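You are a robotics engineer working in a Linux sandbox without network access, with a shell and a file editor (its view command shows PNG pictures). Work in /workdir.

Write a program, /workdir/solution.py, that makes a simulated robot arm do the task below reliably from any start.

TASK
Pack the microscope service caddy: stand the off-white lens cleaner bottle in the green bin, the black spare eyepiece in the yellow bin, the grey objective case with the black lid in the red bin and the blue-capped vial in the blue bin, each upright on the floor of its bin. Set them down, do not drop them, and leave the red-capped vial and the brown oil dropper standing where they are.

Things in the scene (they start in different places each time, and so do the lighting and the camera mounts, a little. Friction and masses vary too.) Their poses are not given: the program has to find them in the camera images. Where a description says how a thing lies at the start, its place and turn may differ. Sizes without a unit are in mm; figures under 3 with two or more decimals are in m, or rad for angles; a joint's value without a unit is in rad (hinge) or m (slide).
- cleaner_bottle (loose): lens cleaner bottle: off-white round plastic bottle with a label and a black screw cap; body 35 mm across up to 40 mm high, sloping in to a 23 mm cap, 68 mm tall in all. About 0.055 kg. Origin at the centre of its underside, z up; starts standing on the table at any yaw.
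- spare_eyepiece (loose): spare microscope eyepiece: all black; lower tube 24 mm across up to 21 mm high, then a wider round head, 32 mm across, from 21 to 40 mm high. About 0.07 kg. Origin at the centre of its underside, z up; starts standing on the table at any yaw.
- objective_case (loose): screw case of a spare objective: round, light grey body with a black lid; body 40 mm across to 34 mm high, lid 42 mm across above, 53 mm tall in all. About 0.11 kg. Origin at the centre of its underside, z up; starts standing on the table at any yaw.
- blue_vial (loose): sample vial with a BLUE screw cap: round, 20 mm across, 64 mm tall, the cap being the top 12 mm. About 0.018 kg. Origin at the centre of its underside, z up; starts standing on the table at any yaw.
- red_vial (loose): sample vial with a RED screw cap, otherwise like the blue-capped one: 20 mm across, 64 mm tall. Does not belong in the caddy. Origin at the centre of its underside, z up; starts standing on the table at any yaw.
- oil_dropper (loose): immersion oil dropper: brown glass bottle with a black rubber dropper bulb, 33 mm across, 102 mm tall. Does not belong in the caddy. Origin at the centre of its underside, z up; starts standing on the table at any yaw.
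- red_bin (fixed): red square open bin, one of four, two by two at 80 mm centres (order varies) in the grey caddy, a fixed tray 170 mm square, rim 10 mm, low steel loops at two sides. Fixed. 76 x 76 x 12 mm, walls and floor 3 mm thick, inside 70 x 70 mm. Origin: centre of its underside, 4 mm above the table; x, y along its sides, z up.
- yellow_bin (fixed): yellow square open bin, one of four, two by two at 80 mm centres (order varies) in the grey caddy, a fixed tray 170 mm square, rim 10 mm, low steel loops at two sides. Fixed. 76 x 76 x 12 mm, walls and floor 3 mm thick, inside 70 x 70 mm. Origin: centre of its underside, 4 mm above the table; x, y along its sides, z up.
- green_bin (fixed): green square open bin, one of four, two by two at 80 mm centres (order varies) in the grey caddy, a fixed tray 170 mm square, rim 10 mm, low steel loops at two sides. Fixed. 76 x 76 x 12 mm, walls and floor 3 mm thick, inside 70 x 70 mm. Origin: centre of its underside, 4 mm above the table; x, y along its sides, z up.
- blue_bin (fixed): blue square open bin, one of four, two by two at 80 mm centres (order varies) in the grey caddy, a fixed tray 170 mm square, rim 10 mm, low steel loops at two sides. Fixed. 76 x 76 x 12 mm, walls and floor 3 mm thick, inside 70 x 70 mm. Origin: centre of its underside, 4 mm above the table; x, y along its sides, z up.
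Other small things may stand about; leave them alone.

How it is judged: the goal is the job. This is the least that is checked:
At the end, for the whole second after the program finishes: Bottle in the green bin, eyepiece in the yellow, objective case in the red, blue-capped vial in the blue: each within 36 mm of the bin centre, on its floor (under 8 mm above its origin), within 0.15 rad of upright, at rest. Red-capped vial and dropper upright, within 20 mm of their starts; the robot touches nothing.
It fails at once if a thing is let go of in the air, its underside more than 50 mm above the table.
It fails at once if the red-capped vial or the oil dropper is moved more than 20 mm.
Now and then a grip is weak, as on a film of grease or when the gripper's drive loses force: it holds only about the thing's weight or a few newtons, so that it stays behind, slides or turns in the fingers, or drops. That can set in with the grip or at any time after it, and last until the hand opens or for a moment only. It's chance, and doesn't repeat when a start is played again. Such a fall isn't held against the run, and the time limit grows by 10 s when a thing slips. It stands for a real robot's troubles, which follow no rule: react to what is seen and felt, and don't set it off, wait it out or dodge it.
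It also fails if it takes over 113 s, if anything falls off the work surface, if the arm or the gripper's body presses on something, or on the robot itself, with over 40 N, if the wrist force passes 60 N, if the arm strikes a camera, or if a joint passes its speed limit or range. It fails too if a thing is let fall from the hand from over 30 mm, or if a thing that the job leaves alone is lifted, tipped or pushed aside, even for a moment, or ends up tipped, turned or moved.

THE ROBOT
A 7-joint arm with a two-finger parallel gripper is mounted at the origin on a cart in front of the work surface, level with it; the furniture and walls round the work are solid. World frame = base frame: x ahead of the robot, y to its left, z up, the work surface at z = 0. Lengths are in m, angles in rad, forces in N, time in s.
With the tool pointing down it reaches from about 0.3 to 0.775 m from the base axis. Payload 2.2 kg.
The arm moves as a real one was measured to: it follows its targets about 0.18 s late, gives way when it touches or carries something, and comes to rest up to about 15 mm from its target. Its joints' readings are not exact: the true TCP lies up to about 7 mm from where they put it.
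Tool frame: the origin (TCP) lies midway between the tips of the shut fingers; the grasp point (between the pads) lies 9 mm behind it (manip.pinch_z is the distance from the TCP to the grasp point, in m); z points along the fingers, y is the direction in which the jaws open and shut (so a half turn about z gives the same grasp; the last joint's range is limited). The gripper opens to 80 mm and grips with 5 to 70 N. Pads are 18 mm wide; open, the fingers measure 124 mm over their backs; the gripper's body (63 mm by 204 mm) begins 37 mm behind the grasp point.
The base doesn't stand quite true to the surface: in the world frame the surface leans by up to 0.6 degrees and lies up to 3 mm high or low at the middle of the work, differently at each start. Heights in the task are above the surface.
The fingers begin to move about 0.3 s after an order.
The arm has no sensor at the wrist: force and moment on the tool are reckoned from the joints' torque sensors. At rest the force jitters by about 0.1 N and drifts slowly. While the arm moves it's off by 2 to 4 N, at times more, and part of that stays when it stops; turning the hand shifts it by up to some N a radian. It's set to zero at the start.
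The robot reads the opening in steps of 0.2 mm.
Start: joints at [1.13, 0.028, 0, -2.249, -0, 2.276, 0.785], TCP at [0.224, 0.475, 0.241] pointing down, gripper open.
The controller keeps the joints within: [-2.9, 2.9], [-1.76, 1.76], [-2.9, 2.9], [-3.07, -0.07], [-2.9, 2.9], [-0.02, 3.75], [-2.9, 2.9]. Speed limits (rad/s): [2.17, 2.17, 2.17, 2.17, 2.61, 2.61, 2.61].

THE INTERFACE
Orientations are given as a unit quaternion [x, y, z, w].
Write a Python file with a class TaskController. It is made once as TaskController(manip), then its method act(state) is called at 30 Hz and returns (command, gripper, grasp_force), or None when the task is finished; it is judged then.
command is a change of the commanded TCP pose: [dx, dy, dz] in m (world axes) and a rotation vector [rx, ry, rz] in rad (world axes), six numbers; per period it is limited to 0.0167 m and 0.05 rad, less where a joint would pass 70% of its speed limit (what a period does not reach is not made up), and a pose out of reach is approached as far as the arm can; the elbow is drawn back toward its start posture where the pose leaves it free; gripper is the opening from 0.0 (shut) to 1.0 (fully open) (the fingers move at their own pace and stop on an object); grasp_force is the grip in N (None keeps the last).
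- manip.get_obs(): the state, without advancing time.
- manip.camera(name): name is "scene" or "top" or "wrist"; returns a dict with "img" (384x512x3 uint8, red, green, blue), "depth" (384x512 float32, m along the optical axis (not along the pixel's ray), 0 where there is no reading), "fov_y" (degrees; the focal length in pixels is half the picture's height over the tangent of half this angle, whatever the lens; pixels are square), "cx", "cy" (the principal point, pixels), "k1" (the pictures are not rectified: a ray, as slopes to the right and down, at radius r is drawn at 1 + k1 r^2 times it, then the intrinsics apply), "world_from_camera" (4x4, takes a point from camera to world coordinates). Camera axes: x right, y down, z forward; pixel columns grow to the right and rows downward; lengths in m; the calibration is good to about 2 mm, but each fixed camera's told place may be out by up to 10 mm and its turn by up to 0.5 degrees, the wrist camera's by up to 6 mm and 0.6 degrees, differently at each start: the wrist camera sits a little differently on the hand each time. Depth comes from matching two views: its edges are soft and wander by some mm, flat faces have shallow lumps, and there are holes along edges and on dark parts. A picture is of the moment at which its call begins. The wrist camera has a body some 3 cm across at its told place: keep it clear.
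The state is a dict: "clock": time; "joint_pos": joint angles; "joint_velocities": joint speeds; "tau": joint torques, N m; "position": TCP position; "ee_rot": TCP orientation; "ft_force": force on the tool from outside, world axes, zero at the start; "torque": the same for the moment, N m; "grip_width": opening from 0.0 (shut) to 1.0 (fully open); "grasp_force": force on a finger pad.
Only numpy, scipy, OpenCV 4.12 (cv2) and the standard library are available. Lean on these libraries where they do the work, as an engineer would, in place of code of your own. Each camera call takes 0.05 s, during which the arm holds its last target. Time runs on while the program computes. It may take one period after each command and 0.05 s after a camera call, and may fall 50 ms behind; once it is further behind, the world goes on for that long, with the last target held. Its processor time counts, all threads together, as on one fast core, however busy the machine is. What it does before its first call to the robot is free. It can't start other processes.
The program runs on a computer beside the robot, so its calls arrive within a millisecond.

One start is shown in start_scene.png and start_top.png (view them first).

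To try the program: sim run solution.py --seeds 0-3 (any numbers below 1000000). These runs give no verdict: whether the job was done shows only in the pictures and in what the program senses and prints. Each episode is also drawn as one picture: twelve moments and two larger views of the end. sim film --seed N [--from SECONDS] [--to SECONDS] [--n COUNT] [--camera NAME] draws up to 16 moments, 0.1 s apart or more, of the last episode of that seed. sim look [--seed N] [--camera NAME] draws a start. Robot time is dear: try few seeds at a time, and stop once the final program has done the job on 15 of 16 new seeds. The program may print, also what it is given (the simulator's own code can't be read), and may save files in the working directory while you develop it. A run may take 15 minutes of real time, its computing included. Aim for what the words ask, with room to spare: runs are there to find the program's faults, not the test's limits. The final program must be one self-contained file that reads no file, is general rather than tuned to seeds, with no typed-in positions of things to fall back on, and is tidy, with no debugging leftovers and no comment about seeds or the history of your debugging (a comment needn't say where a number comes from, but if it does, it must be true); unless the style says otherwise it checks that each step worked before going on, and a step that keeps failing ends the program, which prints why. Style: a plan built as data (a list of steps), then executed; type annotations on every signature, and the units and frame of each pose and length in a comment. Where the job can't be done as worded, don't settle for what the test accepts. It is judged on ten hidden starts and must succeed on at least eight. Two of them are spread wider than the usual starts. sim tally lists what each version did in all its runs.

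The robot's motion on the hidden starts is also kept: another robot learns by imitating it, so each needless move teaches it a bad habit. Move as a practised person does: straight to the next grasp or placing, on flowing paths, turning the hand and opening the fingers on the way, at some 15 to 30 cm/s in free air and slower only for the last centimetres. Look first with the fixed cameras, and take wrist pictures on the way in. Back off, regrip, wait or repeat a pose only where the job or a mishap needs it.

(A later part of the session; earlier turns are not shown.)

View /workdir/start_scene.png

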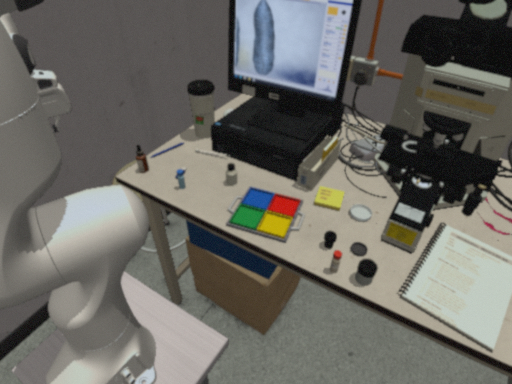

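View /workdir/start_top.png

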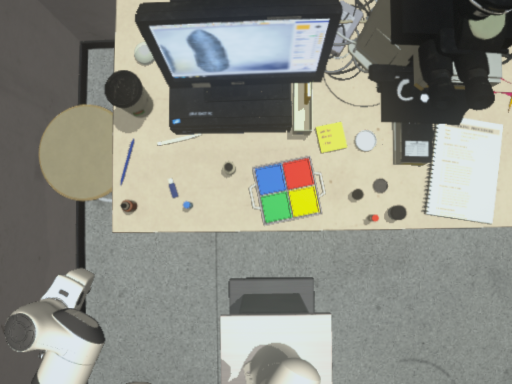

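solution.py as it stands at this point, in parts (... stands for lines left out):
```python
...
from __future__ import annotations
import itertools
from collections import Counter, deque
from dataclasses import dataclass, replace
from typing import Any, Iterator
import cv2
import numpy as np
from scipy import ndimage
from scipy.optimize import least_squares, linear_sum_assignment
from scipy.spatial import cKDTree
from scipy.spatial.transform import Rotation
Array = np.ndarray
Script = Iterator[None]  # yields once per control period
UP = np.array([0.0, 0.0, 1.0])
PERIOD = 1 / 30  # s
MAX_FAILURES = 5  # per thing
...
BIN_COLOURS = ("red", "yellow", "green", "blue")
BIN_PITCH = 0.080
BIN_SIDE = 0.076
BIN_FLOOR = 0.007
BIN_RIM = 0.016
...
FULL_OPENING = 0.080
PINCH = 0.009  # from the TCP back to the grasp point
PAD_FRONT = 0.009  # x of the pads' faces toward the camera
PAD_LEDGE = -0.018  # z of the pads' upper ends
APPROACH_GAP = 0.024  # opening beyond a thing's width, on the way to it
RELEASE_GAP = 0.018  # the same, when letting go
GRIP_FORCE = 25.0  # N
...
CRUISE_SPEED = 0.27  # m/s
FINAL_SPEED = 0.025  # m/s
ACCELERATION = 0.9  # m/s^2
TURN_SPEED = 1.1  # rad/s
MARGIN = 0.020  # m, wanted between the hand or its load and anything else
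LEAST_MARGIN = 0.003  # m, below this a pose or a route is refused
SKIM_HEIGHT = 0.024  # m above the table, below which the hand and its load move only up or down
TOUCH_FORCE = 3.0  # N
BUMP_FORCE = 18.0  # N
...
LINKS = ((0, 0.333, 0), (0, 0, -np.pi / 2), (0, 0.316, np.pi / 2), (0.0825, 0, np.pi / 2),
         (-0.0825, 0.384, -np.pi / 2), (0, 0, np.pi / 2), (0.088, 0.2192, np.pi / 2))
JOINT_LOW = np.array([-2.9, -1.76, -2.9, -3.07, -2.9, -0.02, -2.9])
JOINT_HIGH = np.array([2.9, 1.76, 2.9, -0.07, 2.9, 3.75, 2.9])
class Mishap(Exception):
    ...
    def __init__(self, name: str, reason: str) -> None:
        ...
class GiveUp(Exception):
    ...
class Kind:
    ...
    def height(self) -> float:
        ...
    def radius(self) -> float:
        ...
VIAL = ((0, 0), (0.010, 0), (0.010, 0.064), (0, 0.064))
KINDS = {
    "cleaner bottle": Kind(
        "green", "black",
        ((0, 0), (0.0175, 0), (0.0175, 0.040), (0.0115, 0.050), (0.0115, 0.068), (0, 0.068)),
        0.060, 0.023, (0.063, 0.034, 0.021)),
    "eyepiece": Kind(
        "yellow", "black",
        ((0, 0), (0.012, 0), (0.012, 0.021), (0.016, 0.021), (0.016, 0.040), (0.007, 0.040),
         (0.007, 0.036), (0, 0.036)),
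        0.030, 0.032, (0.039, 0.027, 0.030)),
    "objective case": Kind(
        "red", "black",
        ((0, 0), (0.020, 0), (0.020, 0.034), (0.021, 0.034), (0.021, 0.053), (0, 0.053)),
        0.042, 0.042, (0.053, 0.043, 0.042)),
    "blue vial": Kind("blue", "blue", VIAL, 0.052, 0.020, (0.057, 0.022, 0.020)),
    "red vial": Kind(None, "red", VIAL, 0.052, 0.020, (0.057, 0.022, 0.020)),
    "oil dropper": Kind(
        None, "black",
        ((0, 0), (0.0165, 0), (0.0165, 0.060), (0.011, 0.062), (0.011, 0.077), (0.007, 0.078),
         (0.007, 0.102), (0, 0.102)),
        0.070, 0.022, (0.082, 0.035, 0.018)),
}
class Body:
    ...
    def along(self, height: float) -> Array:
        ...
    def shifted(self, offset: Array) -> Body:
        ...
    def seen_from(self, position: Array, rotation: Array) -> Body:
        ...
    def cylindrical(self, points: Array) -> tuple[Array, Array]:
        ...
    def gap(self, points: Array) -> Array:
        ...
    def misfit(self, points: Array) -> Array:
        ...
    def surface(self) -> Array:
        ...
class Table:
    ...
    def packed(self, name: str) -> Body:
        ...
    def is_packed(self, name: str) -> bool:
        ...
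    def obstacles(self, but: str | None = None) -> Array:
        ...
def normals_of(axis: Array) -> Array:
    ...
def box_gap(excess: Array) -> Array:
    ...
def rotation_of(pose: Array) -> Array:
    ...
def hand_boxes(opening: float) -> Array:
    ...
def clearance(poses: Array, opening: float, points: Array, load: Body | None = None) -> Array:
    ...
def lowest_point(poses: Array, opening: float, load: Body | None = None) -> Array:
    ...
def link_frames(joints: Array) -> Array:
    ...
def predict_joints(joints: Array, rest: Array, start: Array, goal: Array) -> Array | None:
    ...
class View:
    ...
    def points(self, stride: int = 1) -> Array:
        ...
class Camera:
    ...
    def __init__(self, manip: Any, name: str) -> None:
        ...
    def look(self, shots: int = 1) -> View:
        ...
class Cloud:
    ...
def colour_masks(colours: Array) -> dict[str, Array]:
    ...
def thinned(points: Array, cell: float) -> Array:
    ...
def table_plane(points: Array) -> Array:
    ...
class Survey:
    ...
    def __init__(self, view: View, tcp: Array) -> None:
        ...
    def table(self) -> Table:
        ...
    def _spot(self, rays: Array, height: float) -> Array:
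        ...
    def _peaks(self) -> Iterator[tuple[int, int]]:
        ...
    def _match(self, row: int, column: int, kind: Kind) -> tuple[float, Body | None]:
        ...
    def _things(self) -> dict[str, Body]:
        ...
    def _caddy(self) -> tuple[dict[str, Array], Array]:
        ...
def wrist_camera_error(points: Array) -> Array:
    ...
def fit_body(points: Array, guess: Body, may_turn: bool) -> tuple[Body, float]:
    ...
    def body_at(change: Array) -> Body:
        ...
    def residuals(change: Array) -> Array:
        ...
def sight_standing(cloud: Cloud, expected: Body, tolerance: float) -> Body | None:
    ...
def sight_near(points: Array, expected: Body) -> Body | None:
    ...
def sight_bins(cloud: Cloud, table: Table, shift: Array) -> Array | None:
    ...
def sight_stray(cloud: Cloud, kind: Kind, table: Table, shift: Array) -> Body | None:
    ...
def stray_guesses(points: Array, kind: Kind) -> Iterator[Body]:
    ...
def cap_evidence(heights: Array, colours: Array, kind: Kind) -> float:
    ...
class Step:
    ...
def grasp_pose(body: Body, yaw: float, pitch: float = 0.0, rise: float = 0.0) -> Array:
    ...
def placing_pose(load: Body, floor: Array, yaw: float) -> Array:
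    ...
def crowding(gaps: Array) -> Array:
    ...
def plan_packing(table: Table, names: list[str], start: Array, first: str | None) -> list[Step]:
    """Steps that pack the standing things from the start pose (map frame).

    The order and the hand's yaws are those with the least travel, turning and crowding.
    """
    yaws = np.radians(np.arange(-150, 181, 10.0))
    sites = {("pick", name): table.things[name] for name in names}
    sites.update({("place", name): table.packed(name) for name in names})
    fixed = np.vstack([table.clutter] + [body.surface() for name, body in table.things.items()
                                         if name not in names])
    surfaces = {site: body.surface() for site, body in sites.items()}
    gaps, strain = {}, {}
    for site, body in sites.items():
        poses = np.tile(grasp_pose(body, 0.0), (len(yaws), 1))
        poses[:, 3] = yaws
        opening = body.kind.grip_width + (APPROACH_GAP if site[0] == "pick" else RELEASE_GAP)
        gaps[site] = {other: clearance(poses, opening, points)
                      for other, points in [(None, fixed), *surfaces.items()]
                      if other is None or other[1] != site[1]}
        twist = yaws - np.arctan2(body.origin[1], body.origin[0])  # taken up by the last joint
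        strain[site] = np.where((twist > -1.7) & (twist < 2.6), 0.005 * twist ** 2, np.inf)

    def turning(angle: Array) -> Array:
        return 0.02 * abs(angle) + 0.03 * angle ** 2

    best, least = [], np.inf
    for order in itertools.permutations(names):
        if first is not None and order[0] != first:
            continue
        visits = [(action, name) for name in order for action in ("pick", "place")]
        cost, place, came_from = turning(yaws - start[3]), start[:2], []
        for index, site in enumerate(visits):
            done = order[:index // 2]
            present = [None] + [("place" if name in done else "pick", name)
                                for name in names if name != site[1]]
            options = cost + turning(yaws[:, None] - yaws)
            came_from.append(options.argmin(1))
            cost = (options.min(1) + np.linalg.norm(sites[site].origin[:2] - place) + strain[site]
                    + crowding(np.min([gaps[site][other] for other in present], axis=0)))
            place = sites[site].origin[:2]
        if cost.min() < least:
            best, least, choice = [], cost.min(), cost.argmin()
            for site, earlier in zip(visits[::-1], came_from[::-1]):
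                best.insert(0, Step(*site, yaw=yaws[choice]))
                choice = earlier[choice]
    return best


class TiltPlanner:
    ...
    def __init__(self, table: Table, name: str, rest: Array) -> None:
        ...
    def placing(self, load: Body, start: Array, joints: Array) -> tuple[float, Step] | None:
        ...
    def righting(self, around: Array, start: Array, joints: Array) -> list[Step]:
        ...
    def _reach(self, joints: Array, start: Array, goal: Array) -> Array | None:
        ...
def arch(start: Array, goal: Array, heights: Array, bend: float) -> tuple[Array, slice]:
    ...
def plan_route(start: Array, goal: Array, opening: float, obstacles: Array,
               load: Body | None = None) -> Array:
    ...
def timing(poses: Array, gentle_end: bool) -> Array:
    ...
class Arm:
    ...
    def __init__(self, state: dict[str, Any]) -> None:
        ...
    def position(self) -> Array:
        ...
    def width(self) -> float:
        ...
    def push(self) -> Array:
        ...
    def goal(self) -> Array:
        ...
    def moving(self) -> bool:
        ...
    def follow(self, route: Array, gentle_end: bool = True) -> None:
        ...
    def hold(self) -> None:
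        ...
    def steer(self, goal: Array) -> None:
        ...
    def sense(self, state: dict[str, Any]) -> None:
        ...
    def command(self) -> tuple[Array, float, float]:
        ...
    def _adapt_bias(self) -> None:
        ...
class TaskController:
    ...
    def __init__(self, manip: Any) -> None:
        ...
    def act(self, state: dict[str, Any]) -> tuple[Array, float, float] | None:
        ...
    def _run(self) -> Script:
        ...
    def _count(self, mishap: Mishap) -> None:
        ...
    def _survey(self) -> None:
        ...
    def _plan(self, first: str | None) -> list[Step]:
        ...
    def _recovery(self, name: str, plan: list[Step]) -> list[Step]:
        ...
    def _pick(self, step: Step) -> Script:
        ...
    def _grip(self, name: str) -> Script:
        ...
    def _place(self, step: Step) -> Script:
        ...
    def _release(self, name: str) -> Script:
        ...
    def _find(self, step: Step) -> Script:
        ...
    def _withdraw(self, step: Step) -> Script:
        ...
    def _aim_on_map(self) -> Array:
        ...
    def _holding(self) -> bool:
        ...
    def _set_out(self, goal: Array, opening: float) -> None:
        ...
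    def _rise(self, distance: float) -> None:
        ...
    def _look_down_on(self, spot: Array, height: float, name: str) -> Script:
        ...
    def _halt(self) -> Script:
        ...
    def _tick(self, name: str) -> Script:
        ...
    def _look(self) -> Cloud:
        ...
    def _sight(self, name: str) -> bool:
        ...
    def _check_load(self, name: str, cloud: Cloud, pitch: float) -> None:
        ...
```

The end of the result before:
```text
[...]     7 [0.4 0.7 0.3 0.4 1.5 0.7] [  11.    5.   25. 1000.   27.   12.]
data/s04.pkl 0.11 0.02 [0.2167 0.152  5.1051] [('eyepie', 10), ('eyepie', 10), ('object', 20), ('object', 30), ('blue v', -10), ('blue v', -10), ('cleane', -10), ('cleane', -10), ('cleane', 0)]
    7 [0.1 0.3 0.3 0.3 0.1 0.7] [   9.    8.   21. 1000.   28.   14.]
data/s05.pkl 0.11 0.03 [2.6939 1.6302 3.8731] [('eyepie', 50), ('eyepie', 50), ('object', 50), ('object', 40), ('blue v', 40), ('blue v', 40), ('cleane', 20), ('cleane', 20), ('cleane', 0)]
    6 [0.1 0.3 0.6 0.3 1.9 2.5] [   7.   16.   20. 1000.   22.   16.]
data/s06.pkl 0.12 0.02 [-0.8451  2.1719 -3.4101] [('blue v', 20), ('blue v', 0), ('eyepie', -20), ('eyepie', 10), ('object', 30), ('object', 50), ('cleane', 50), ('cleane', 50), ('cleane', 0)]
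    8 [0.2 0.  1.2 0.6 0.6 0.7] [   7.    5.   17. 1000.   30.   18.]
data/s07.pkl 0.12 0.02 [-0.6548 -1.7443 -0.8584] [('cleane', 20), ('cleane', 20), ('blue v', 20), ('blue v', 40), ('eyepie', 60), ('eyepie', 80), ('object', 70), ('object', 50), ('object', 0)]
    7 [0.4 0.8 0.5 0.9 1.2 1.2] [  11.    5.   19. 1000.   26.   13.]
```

```bash
cd /workdir; sed -i 's/np.arange(-150, 181, 10.0)/np.arange(-150, 221, 10.0)/; s/(twist < 2.6)/(twist < 3.3)/' solution.py
mkdir -p logs; cat > dev.py <<'E'
import sys,pickle,time,os,numpy as np
sys.path.insert(0,'/workdir')
import solution as S
np.set_printoptions(precision=1,suppress=True,linewidth=150)
class Rec:
    def __init__(s,m): s.m=m;s.pics=[]
    def get_obs(s): return s.m.get_obs()
    def camera(s,n):
        o=s.m.get_obs();c=s.m.camera(n);s.pics.append((n,o,c));return c
class Base(S.TaskController):
    V=True
    def __init__(s,m):
        s.rec=Rec(m);s.log=[];s.ev=[];super().__init__(s.rec)
    def say(s,*a):
        t=f"{s.arm.state['clock']:.2f} "+' '.join(str(x) for x in a);s.ev.append(t)
        if s.V: print(t)
    def act(s,st):
        try: r=super().act(st)
        except Exception:
            import traceback;traceback.print_exc(file=sys.stdout);r=None
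        s.log.append((st,s.arm.aim.copy(),s.arm.bias.copy(),s.arm.opening,s.load is not None,s.shift.copy()))
        if r is None:
            n=f"{int(s.rec.pics[0][2]['world_from_camera'][0,3]*1e5)}"
            pickle.dump((s.log,s.rec.pics,s.ev),open(f'/workdir/logs/{n}.pkl','wb'));print('log',n)
        return r
    def _plan(s,f):
        p=super()._plan(f);s.say('plan',[(x.action,x.name[:6],round(np.degrees(x.yaw)),round(np.degrees(x.pitch)),x.rise) for x in p]);return p
    def _sight(s,n):
        r=super()._sight(n);s.say('sight',n,r,s.shift*1e3,'off',(s.arm.position-s.arm.goal)*1e3);return r
    def _grip(s,n):
        yield from super()._grip(n)
        s.say('grip',n,round(s.arm.width*1e3,1),s.load.origin*1e3,'off',(s.arm.position-s.arm.goal)*1e3)
    def _check_load(s,n,c,p):
        o=s.load
        try: super()._check_load(n,c,p)
        finally: s.say('load',o is not s.load,s.load.origin*1e3,s.load.axis*100,'shift',s.shift*1e3)
    def _release(s,n):
        s.say('touch',n,'off',(s.arm.position-s.arm.goal)*1e3,s.arm.push,'shift',s.shift*1e3)
        yield from super()._release(n)
    def _tick(s,n):
        u=s.unchecked
        yield from super()._tick(n)
        if u and not s.unchecked: s.say('stands',u,(s.table.things[u].origin-s.table.packed(u).origin)*1e3)
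    def _find(s,st):
        yield from super()._find(st)
        b=s.table.things[st.name];s.say('found',b.origin*1e3,b.axis*100)
class TaskController(Base): pass
E
sim run dev.py --seeds 0-1
```

```text
seed 0: ran (31.57 s, 0.12 s of it while the program computed)
  peaks (forces smoothed over 0.04 s; joint_speed as a share of its limit): {'wrist_N': 12.63, 'joint_speed': 0.57}
  printed:
    0.00 plan [('pick', 'cleane', 70, 0, 0.0), ('place', 'cleane', 80, 0, 0.0), ('pick', 'blue v', 100, 0, 0.0), ('place', 'blue v', 140, 0, 0.0), ('pick', 'eyepie', 170, 0, 0.0), ('place', 'eyepie', 160, 0, 0.0), ('pick', 'object', 140, 0, 0.0), ('place', 'object', 130, 0, 0.0), ('withdraw', 'object', 0, 0, 0.0)]
    1.29 sight cleaner bottle True [-0.7  2.1  9.1] off [-86.9  23.3 110.7]
    1.64 sight cleaner bottle True [-1.2  1.1  8.6] off [-14.4   2.7  63.8]
    1.86 sight cleaner bottle True [-1.8  1.2  8.3] off [ 4.5 -0.9 28.9]
    3.74 grip cleaner bottle 22.3 [-0.6  0.5 51.2] off [-0.4  0.5  0.3]
    4.11 load True [-0.2 -0.2 51.4] [   0.2    0.7 -100. ] shift [-1.8  1.2  8.3]
    5.49 load True [-0.1 -0.5 51.4] [   0.3    1.6 -100. ] shift [-1.8  1.2  8.3]
    5.81 load True [ 0.  -0.  51.2] [  -0.1    0.4 -100. ] shift [-0.1 -2.8  5.5]
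    At 6.2 s, cleaner bottle: the hand bumped into something
    6.62 plan [('place', 'cleane', 80, 0, 0.0), ('pick', 'blue v', 100, 0, 0.0), ('place', 'blue v', 140, 0, 0.0), ('pick', 'eyepie', 170, 0, 0.0), ('place', 'eyepie', 160, 0, 0.0), ('pick', 'object', 140, 0, 0.0), ('place', 'object', 130, 0, 0.0), ('withdraw', 'object', 0, 0, 0.0)]
    7.56 touch cleaner bottle off [-2.7  0.3  0.8] [-1.2  1.9  6.6] shift [-0.5 -3.7  4.7]
    8.43 stands cleaner bottle [-2.4 -0.2  0.9]
    8.94 sight blue vial False [-0.5 -3.7  4.7] off [36.4 69.8 86. ]
    9.16 sight blue vial True [  0.1 -10.1   4.9] off [ 6.7 21.3 76.3]
    9.38 sight blue vial True [-0.  -9.3  4.5] off [-9.8  6.6 58.6]
    10.66 grip blue vial 18.9 [ 2.2 -0.4 41.5] off [ 3.3 -1.4 -1.4]
    11.09 load True [ 3.3 -0.3 41.3] [   0.7    1.2 -100. ] shift [-0.  -9.3  4.5]
    11.91 load True [ 3.4 -0.4 41.4] [   0.7    0.9 -100. ] shift [-0.  -9.3  4.5]
    12.29 load True [ 3.5 -0.2 41.3] [   0.6    1.1 -100. ] shift [-0.8 -6.6  4.2]
    At 12.8 s, blue vial: the hand bumped into something
    13.04 plan [('place', 'blue v', 215, 0, 0.0), ('pick', 'eyepie', 170, 0, 0.0), ('place', 'eyepie', 160, 0, 0.0), ('pick', 'object', 140, 0, 0.0), ('place', 'object', 130, 0, 0.0), ('withdraw', 'object', 0, 0, 0.0)]
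    13.51 load True [ 3.3 -0.  41.1] [   1.5    0.4 -100. ] shift [ 0.4 -5.8  5. ]
    13.59 load True [ 3.5 -0.3 41.1] [   1.    1. -100.] shift [ 0.4 -5.8  5. ]
    13.68 load True [ 3.5 -0.4 41. ] [   0.9    1.2 -100. ] shift [-0.3 -3.1  4.9]
    15.06 touch blue vial off [-6.5  0.1  3. ] [-1.6 -4.5  5.6] shift [-0.4 -3.6  4.8]
    15.96 stands blue vial [-1.9  0.5  0.9]
    16.51 sight eyepiece True [ 1.8 -0.6  6.2] off [-33.7 -79.7 100.4]
    16.89 sight eyepiece True [1.8 0.1 7. ] off [ -8.5 -11.8  61.1]
    19.01 grip eyepiece 29.6 [-0.7  0.  21.5] off [-0.8 -0.3  0.5]
    19.41 load True [ 0.3  0.3 21.2] [   2.2    0.4 -100. ] shift [1.8 0.1 7. ]
    20.36 load True [ 0.1  0.1 21.2] [   2.8    0.6 -100. ] shift [1.8 0.1 7. ]
    20.64 load True [ 0.4  0.8 21.2] [   1.8   -1.1 -100. ] shift [-0.7 -3.3  5.4]
    21.36 touch eyepiece off [-5.6  0.6  2.1] [-1.5  0.6  4.5] shift [-2.  -3.5  4.8]
    22.29 stands eyepiece [ 0.9 -0.6  0. ]
    23.48 sight objective case False [-2.  -3.5  4.8] off [-6.  87.5 97.6]
    23.69 sight objective case True [ -0.4 -13.6   4.6] off [-3.1 34.3 93.7]
    23.91 sight objective case True [ -1.1 -13.1   3.8] off [-3.9  9.5 73.8]
    24.12 sight objective case True [ -0.7 -11.9   3.7] off [ 0.1  1.4 34.2]
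    26.04 grip objective case 41.7 [-0.4 -0.3 33.2] off [-0.5  0.1  0.2]
    26.44 load True [-0.3 -0.7 33. ] [  2.8   1.6 -99.9] shift [ -0.7 -11.9   3.7]
    28.43 load True [-0.3 -0.5 33.1] [   2.4    1.6 -100. ] shift [ -0.7 -11.9   3.7]
    28.91 load True [-0.5 -0.8 33.1] [  3.1   1.7 -99.9] shift [-1.4 -3.9  4.7]
    At 29.1 s, objective case: the hand bumped into something
    29.16 plan [('place', 'object', 130, 0, 0.0), ('withdraw', 'object', 0, 0, 0.0)]
    29.23 touch objective case off [-0.2 -5.6  1.8] [-2.5 -0.7  4.1] shift [-1.5 -0.8  5.6]
    30.09 stands objective case [ 4.7 -2.1 -0.1]
    Packed all four things in 30.2 s.
    log 45061
seed 1: ran (33.21 s, 0.14 s of it while the program computed)
  peaks (forces smoothed over 0.04 s; joint_speed as a share of its limit): {'wrist_N': 14.02, 'joint_speed': 0.61}
  printed:
    0.00 plan [('pick', 'blue v', 60, 0, 0.0), ('place', 'blue v', 60, 0, 0.0), ('pick', 'eyepie', 60, 0, 0.0), ('place', 'eyepie', 70, 0, 0.0), ('pick', 'object', 30, 0, 0.0), ('place', 'object', 10, 0, 0.0), ('pick', 'cleane', -20, 0, 0.0), ('place', 'cleane', -20, 0, 0.0), ('withdraw', 'cleane', 0, 0, 0.0)]
    1.09 sight blue vial True [14.5 -9.4  5.6] off [-85.4  27.3 122.3]
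    1.51 sight blue vial True [ 13.2 -10.9   4.2] off [-15.    3.3  67.3]
    3.62 grip blue vial 18.9 [-1.2  0.5 42.9] off [ 0.3  1.  -0.1]
    3.99 load True [-1.3  0.2 43.2] [   0.2    0.2 -100. ] shift [ 13.2 -10.9   4.2]
    5.71 load True [-1.3  0.  43.1] [   0.5    1.  -100. ] shift [ 13.2 -10.9   4.2]
    6.06 load True [-1.2  0.  43.2] [   0.     0.8 -100. ] shift [ 12.6 -14.8   3.6]
    6.54 touch blue vial off [-4.5  3.9  2.4] [1.6 1.2 3.9] shift [ 11.  -15.6   2.4]
    7.44 stands blue vial [3.3 1.  0.7]
    7.92 sight eyepiece False [ 11.  -15.6   2.4] off [-29.8  81.5 103. ]
    8.14 sight eyepiece True [ 11.5 -20.    3.6] off [-20.3  28.   87.7]
    8.36 sight eyepiece True [ 11.1 -19.6   3.1] off [-9.4  2.3 51.8]
    9.28 grip eyepiece 29.6 [-1.1  0.2 16.3] off [ 6.3 -2.4 -4.7]
    9.68 load True [-0.9 -0.2 16.1] [   2.2    1.6 -100. ] shift [ 11.1 -19.6   3.1]
    10.49 load True [-0.8 -0.3 16.2] [   1.7    2.6 -100. ] shift [ 11.1 -19.6   3.1]
    10.84 load True [-1.  -0.  16.1] [  2.6   2.5 -99.9] shift [ 11.2 -15.7   2.5]
    11.46 touch eyepiece off [-9.8 -2.5  1.4] [-3.  -0.3  9.6] shift [ 12.  -14.3   3.3]
    12.43 stands eyepiece [ 2.2 -0.9 -0.7]
    13.28 sight objective case False [ 12.  -14.3   3.3] off [-10.2  85.2  77.6]
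    13.49 sight objective case True [ 10.5 -20.5   3.9] off [-12.7  41.9  78. ]
    13.71 sight objective case True [  9.6 -20.2   3.5] off [-7.6 14.4 58.3]
    15.76 grip objective case 41.7 [ 0.5  0.2 33.4] off [-0.9  0.1  0.4]
    16.16 load True [ 0.6  0.7 33.7] [   2.5   -1.8 -100. ] shift [  9.6 -20.2   3.5]
    17.27 load True [ 0.6  0.9 33.7] [   2.2   -1.8 -100. ] shift [  9.6 -20.2   3.5]
    17.66 load True [ 0.4  0.8 33.6] [   2.8   -0.8 -100. ] shift [ 12.7 -16.4   2.9]
    At 18.1 s, objective case: the hand bumped into something
    18.34 plan [('place', 'object', 10, 0, 0.0), ('pick', 'cleane', -20, 0, 0.0), ('place', 'cleane', -20, 0, 0.0), ('withdraw', 'cleane', 0, 0, 0.0)]
    18.77 load True [ 0.5  0.4 33.4] [   2.4   -0.5 -100. ] shift [ 13.9 -15.7   3.2]
    18.86 load True [ 0.7  0.8 33.4] [   1.5   -1.1 -100. ] shift [ 13.9 -15.7   3.2]
    19.07 load True [ 0.6  0.8 33.3] [   2.3   -1.  -100. ] shift [ 13.6 -14.2   3. ]
    At 19.5 s, objective case: the hand bumped into something
    19.93 plan [('place', 'object', 10, 0, 0.0), ('pick', 'cleane', -20, 0, 0.0), ('place', 'cleane', -20, 0, 0.0), ('withdraw', 'cleane', 0, 0, 0.0)]
    At 21.9 s, objective case: the floor of the bin was not felt
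    22.29 plan [('place', 'object', 10, 0, 0.0), ('pick', 'cleane', -20, 0, 0.0), ('place', 'cleane', -20, 0, 0.0), ('withdraw', 'cleane', 0, 0, 0.0)]
    22.86 load True [ 1.   0.5 33.2] [   0.7   -0.1 -100. ] shift [ 13.2 -14.5   3. ]
    22.94 load True [ 0.8  0.2 33.2] [   1.3    0.7 -100. ] shift [ 13.2 -14.5   3. ]
    23.02 load True [ 0.7  0.4 33.2] [   1.5   -0.5 -100. ] shift [ 13.6 -14.4   3.1]
    23.44 touch objective case off [-4.4  1.1  0.6] [0.2 1.3 3.7] shift [ 13.6 -14.4   3.1]
    24.34 stands objective case [-2.8  0.8 -0.8]
    24.69 sight cleaner bottle False [ 13.6 -14.4   3.1] off [ 60.2 -56.4  70.5]
    24.91 sight cleaner bottle True [ 12.3 -15.2   2.9] off [ 17.2 -11.8  68.3]
    25.12 sight cleaner bottle True [ 12.  -14.2   3.2] off [-6.7  2.5 48.8]
    26.51 grip cleaner bottle 22.3 [-0.7  0.4 50.7] off [ 0.9  0.8 -0.3]
    26.94 load True [-1.7  1.  50.9] [   0.5   -1.1 -100. ] shift [ 12.  -14.2   3.2]
    27.66 load True [-1.8  1.  51. ] [   1.    -0.8 -100. ] shift [ 12.  -14.2   3.2]
    28.01 load True [-1.7  0.5 51.1] [   0.7    0.  -100. ] shift [ 13.9 -15.9   3.5]
    At 28.4 s, cleaner bottle: the hand bumped into something
    28.49 plan [('place', 'cleane', -20, 0, 0.0), ('withdraw', 'cleane', 0, 0, 0.0)]
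    28.93 load True [-2.1  1.2 50.6] [   1.1   -2.1 -100. ] shift [ 13.1 -17.5   2.7]
    29.01 load True [-2.   0.7 50.6] [   0.7   -0.6 -100. ] shift [ 13.1 -17.5   2.7]
    29.09 load True [-2.1  0.9 50.5] [   1.   -1. -100.] shift [ 12.9 -17.6   2.5]
    At 29.6 s, cleaner bottle: the hand bumped into something
    30.04 plan [('place', 'cleane', -20, 0, 0.0), ('withdraw', 'cleane', 0, 0, 0.0)]
    30.88 touch cleaner bottle off [-6.1  0.3  1.6] [-1.8  0.1  9.8] shift [ 12.9 -17.8   2.4]
    31.74 stands cleaner bottle [-4.3  0.3  0.3]
    Packed all four things in 31.8 s.
    log 45635
seed 0 drawn, picture: /workdir/pics/film_11_0.png
seed 1 drawn, picture: /workdir/pics/film_11_1.png
2 run
```

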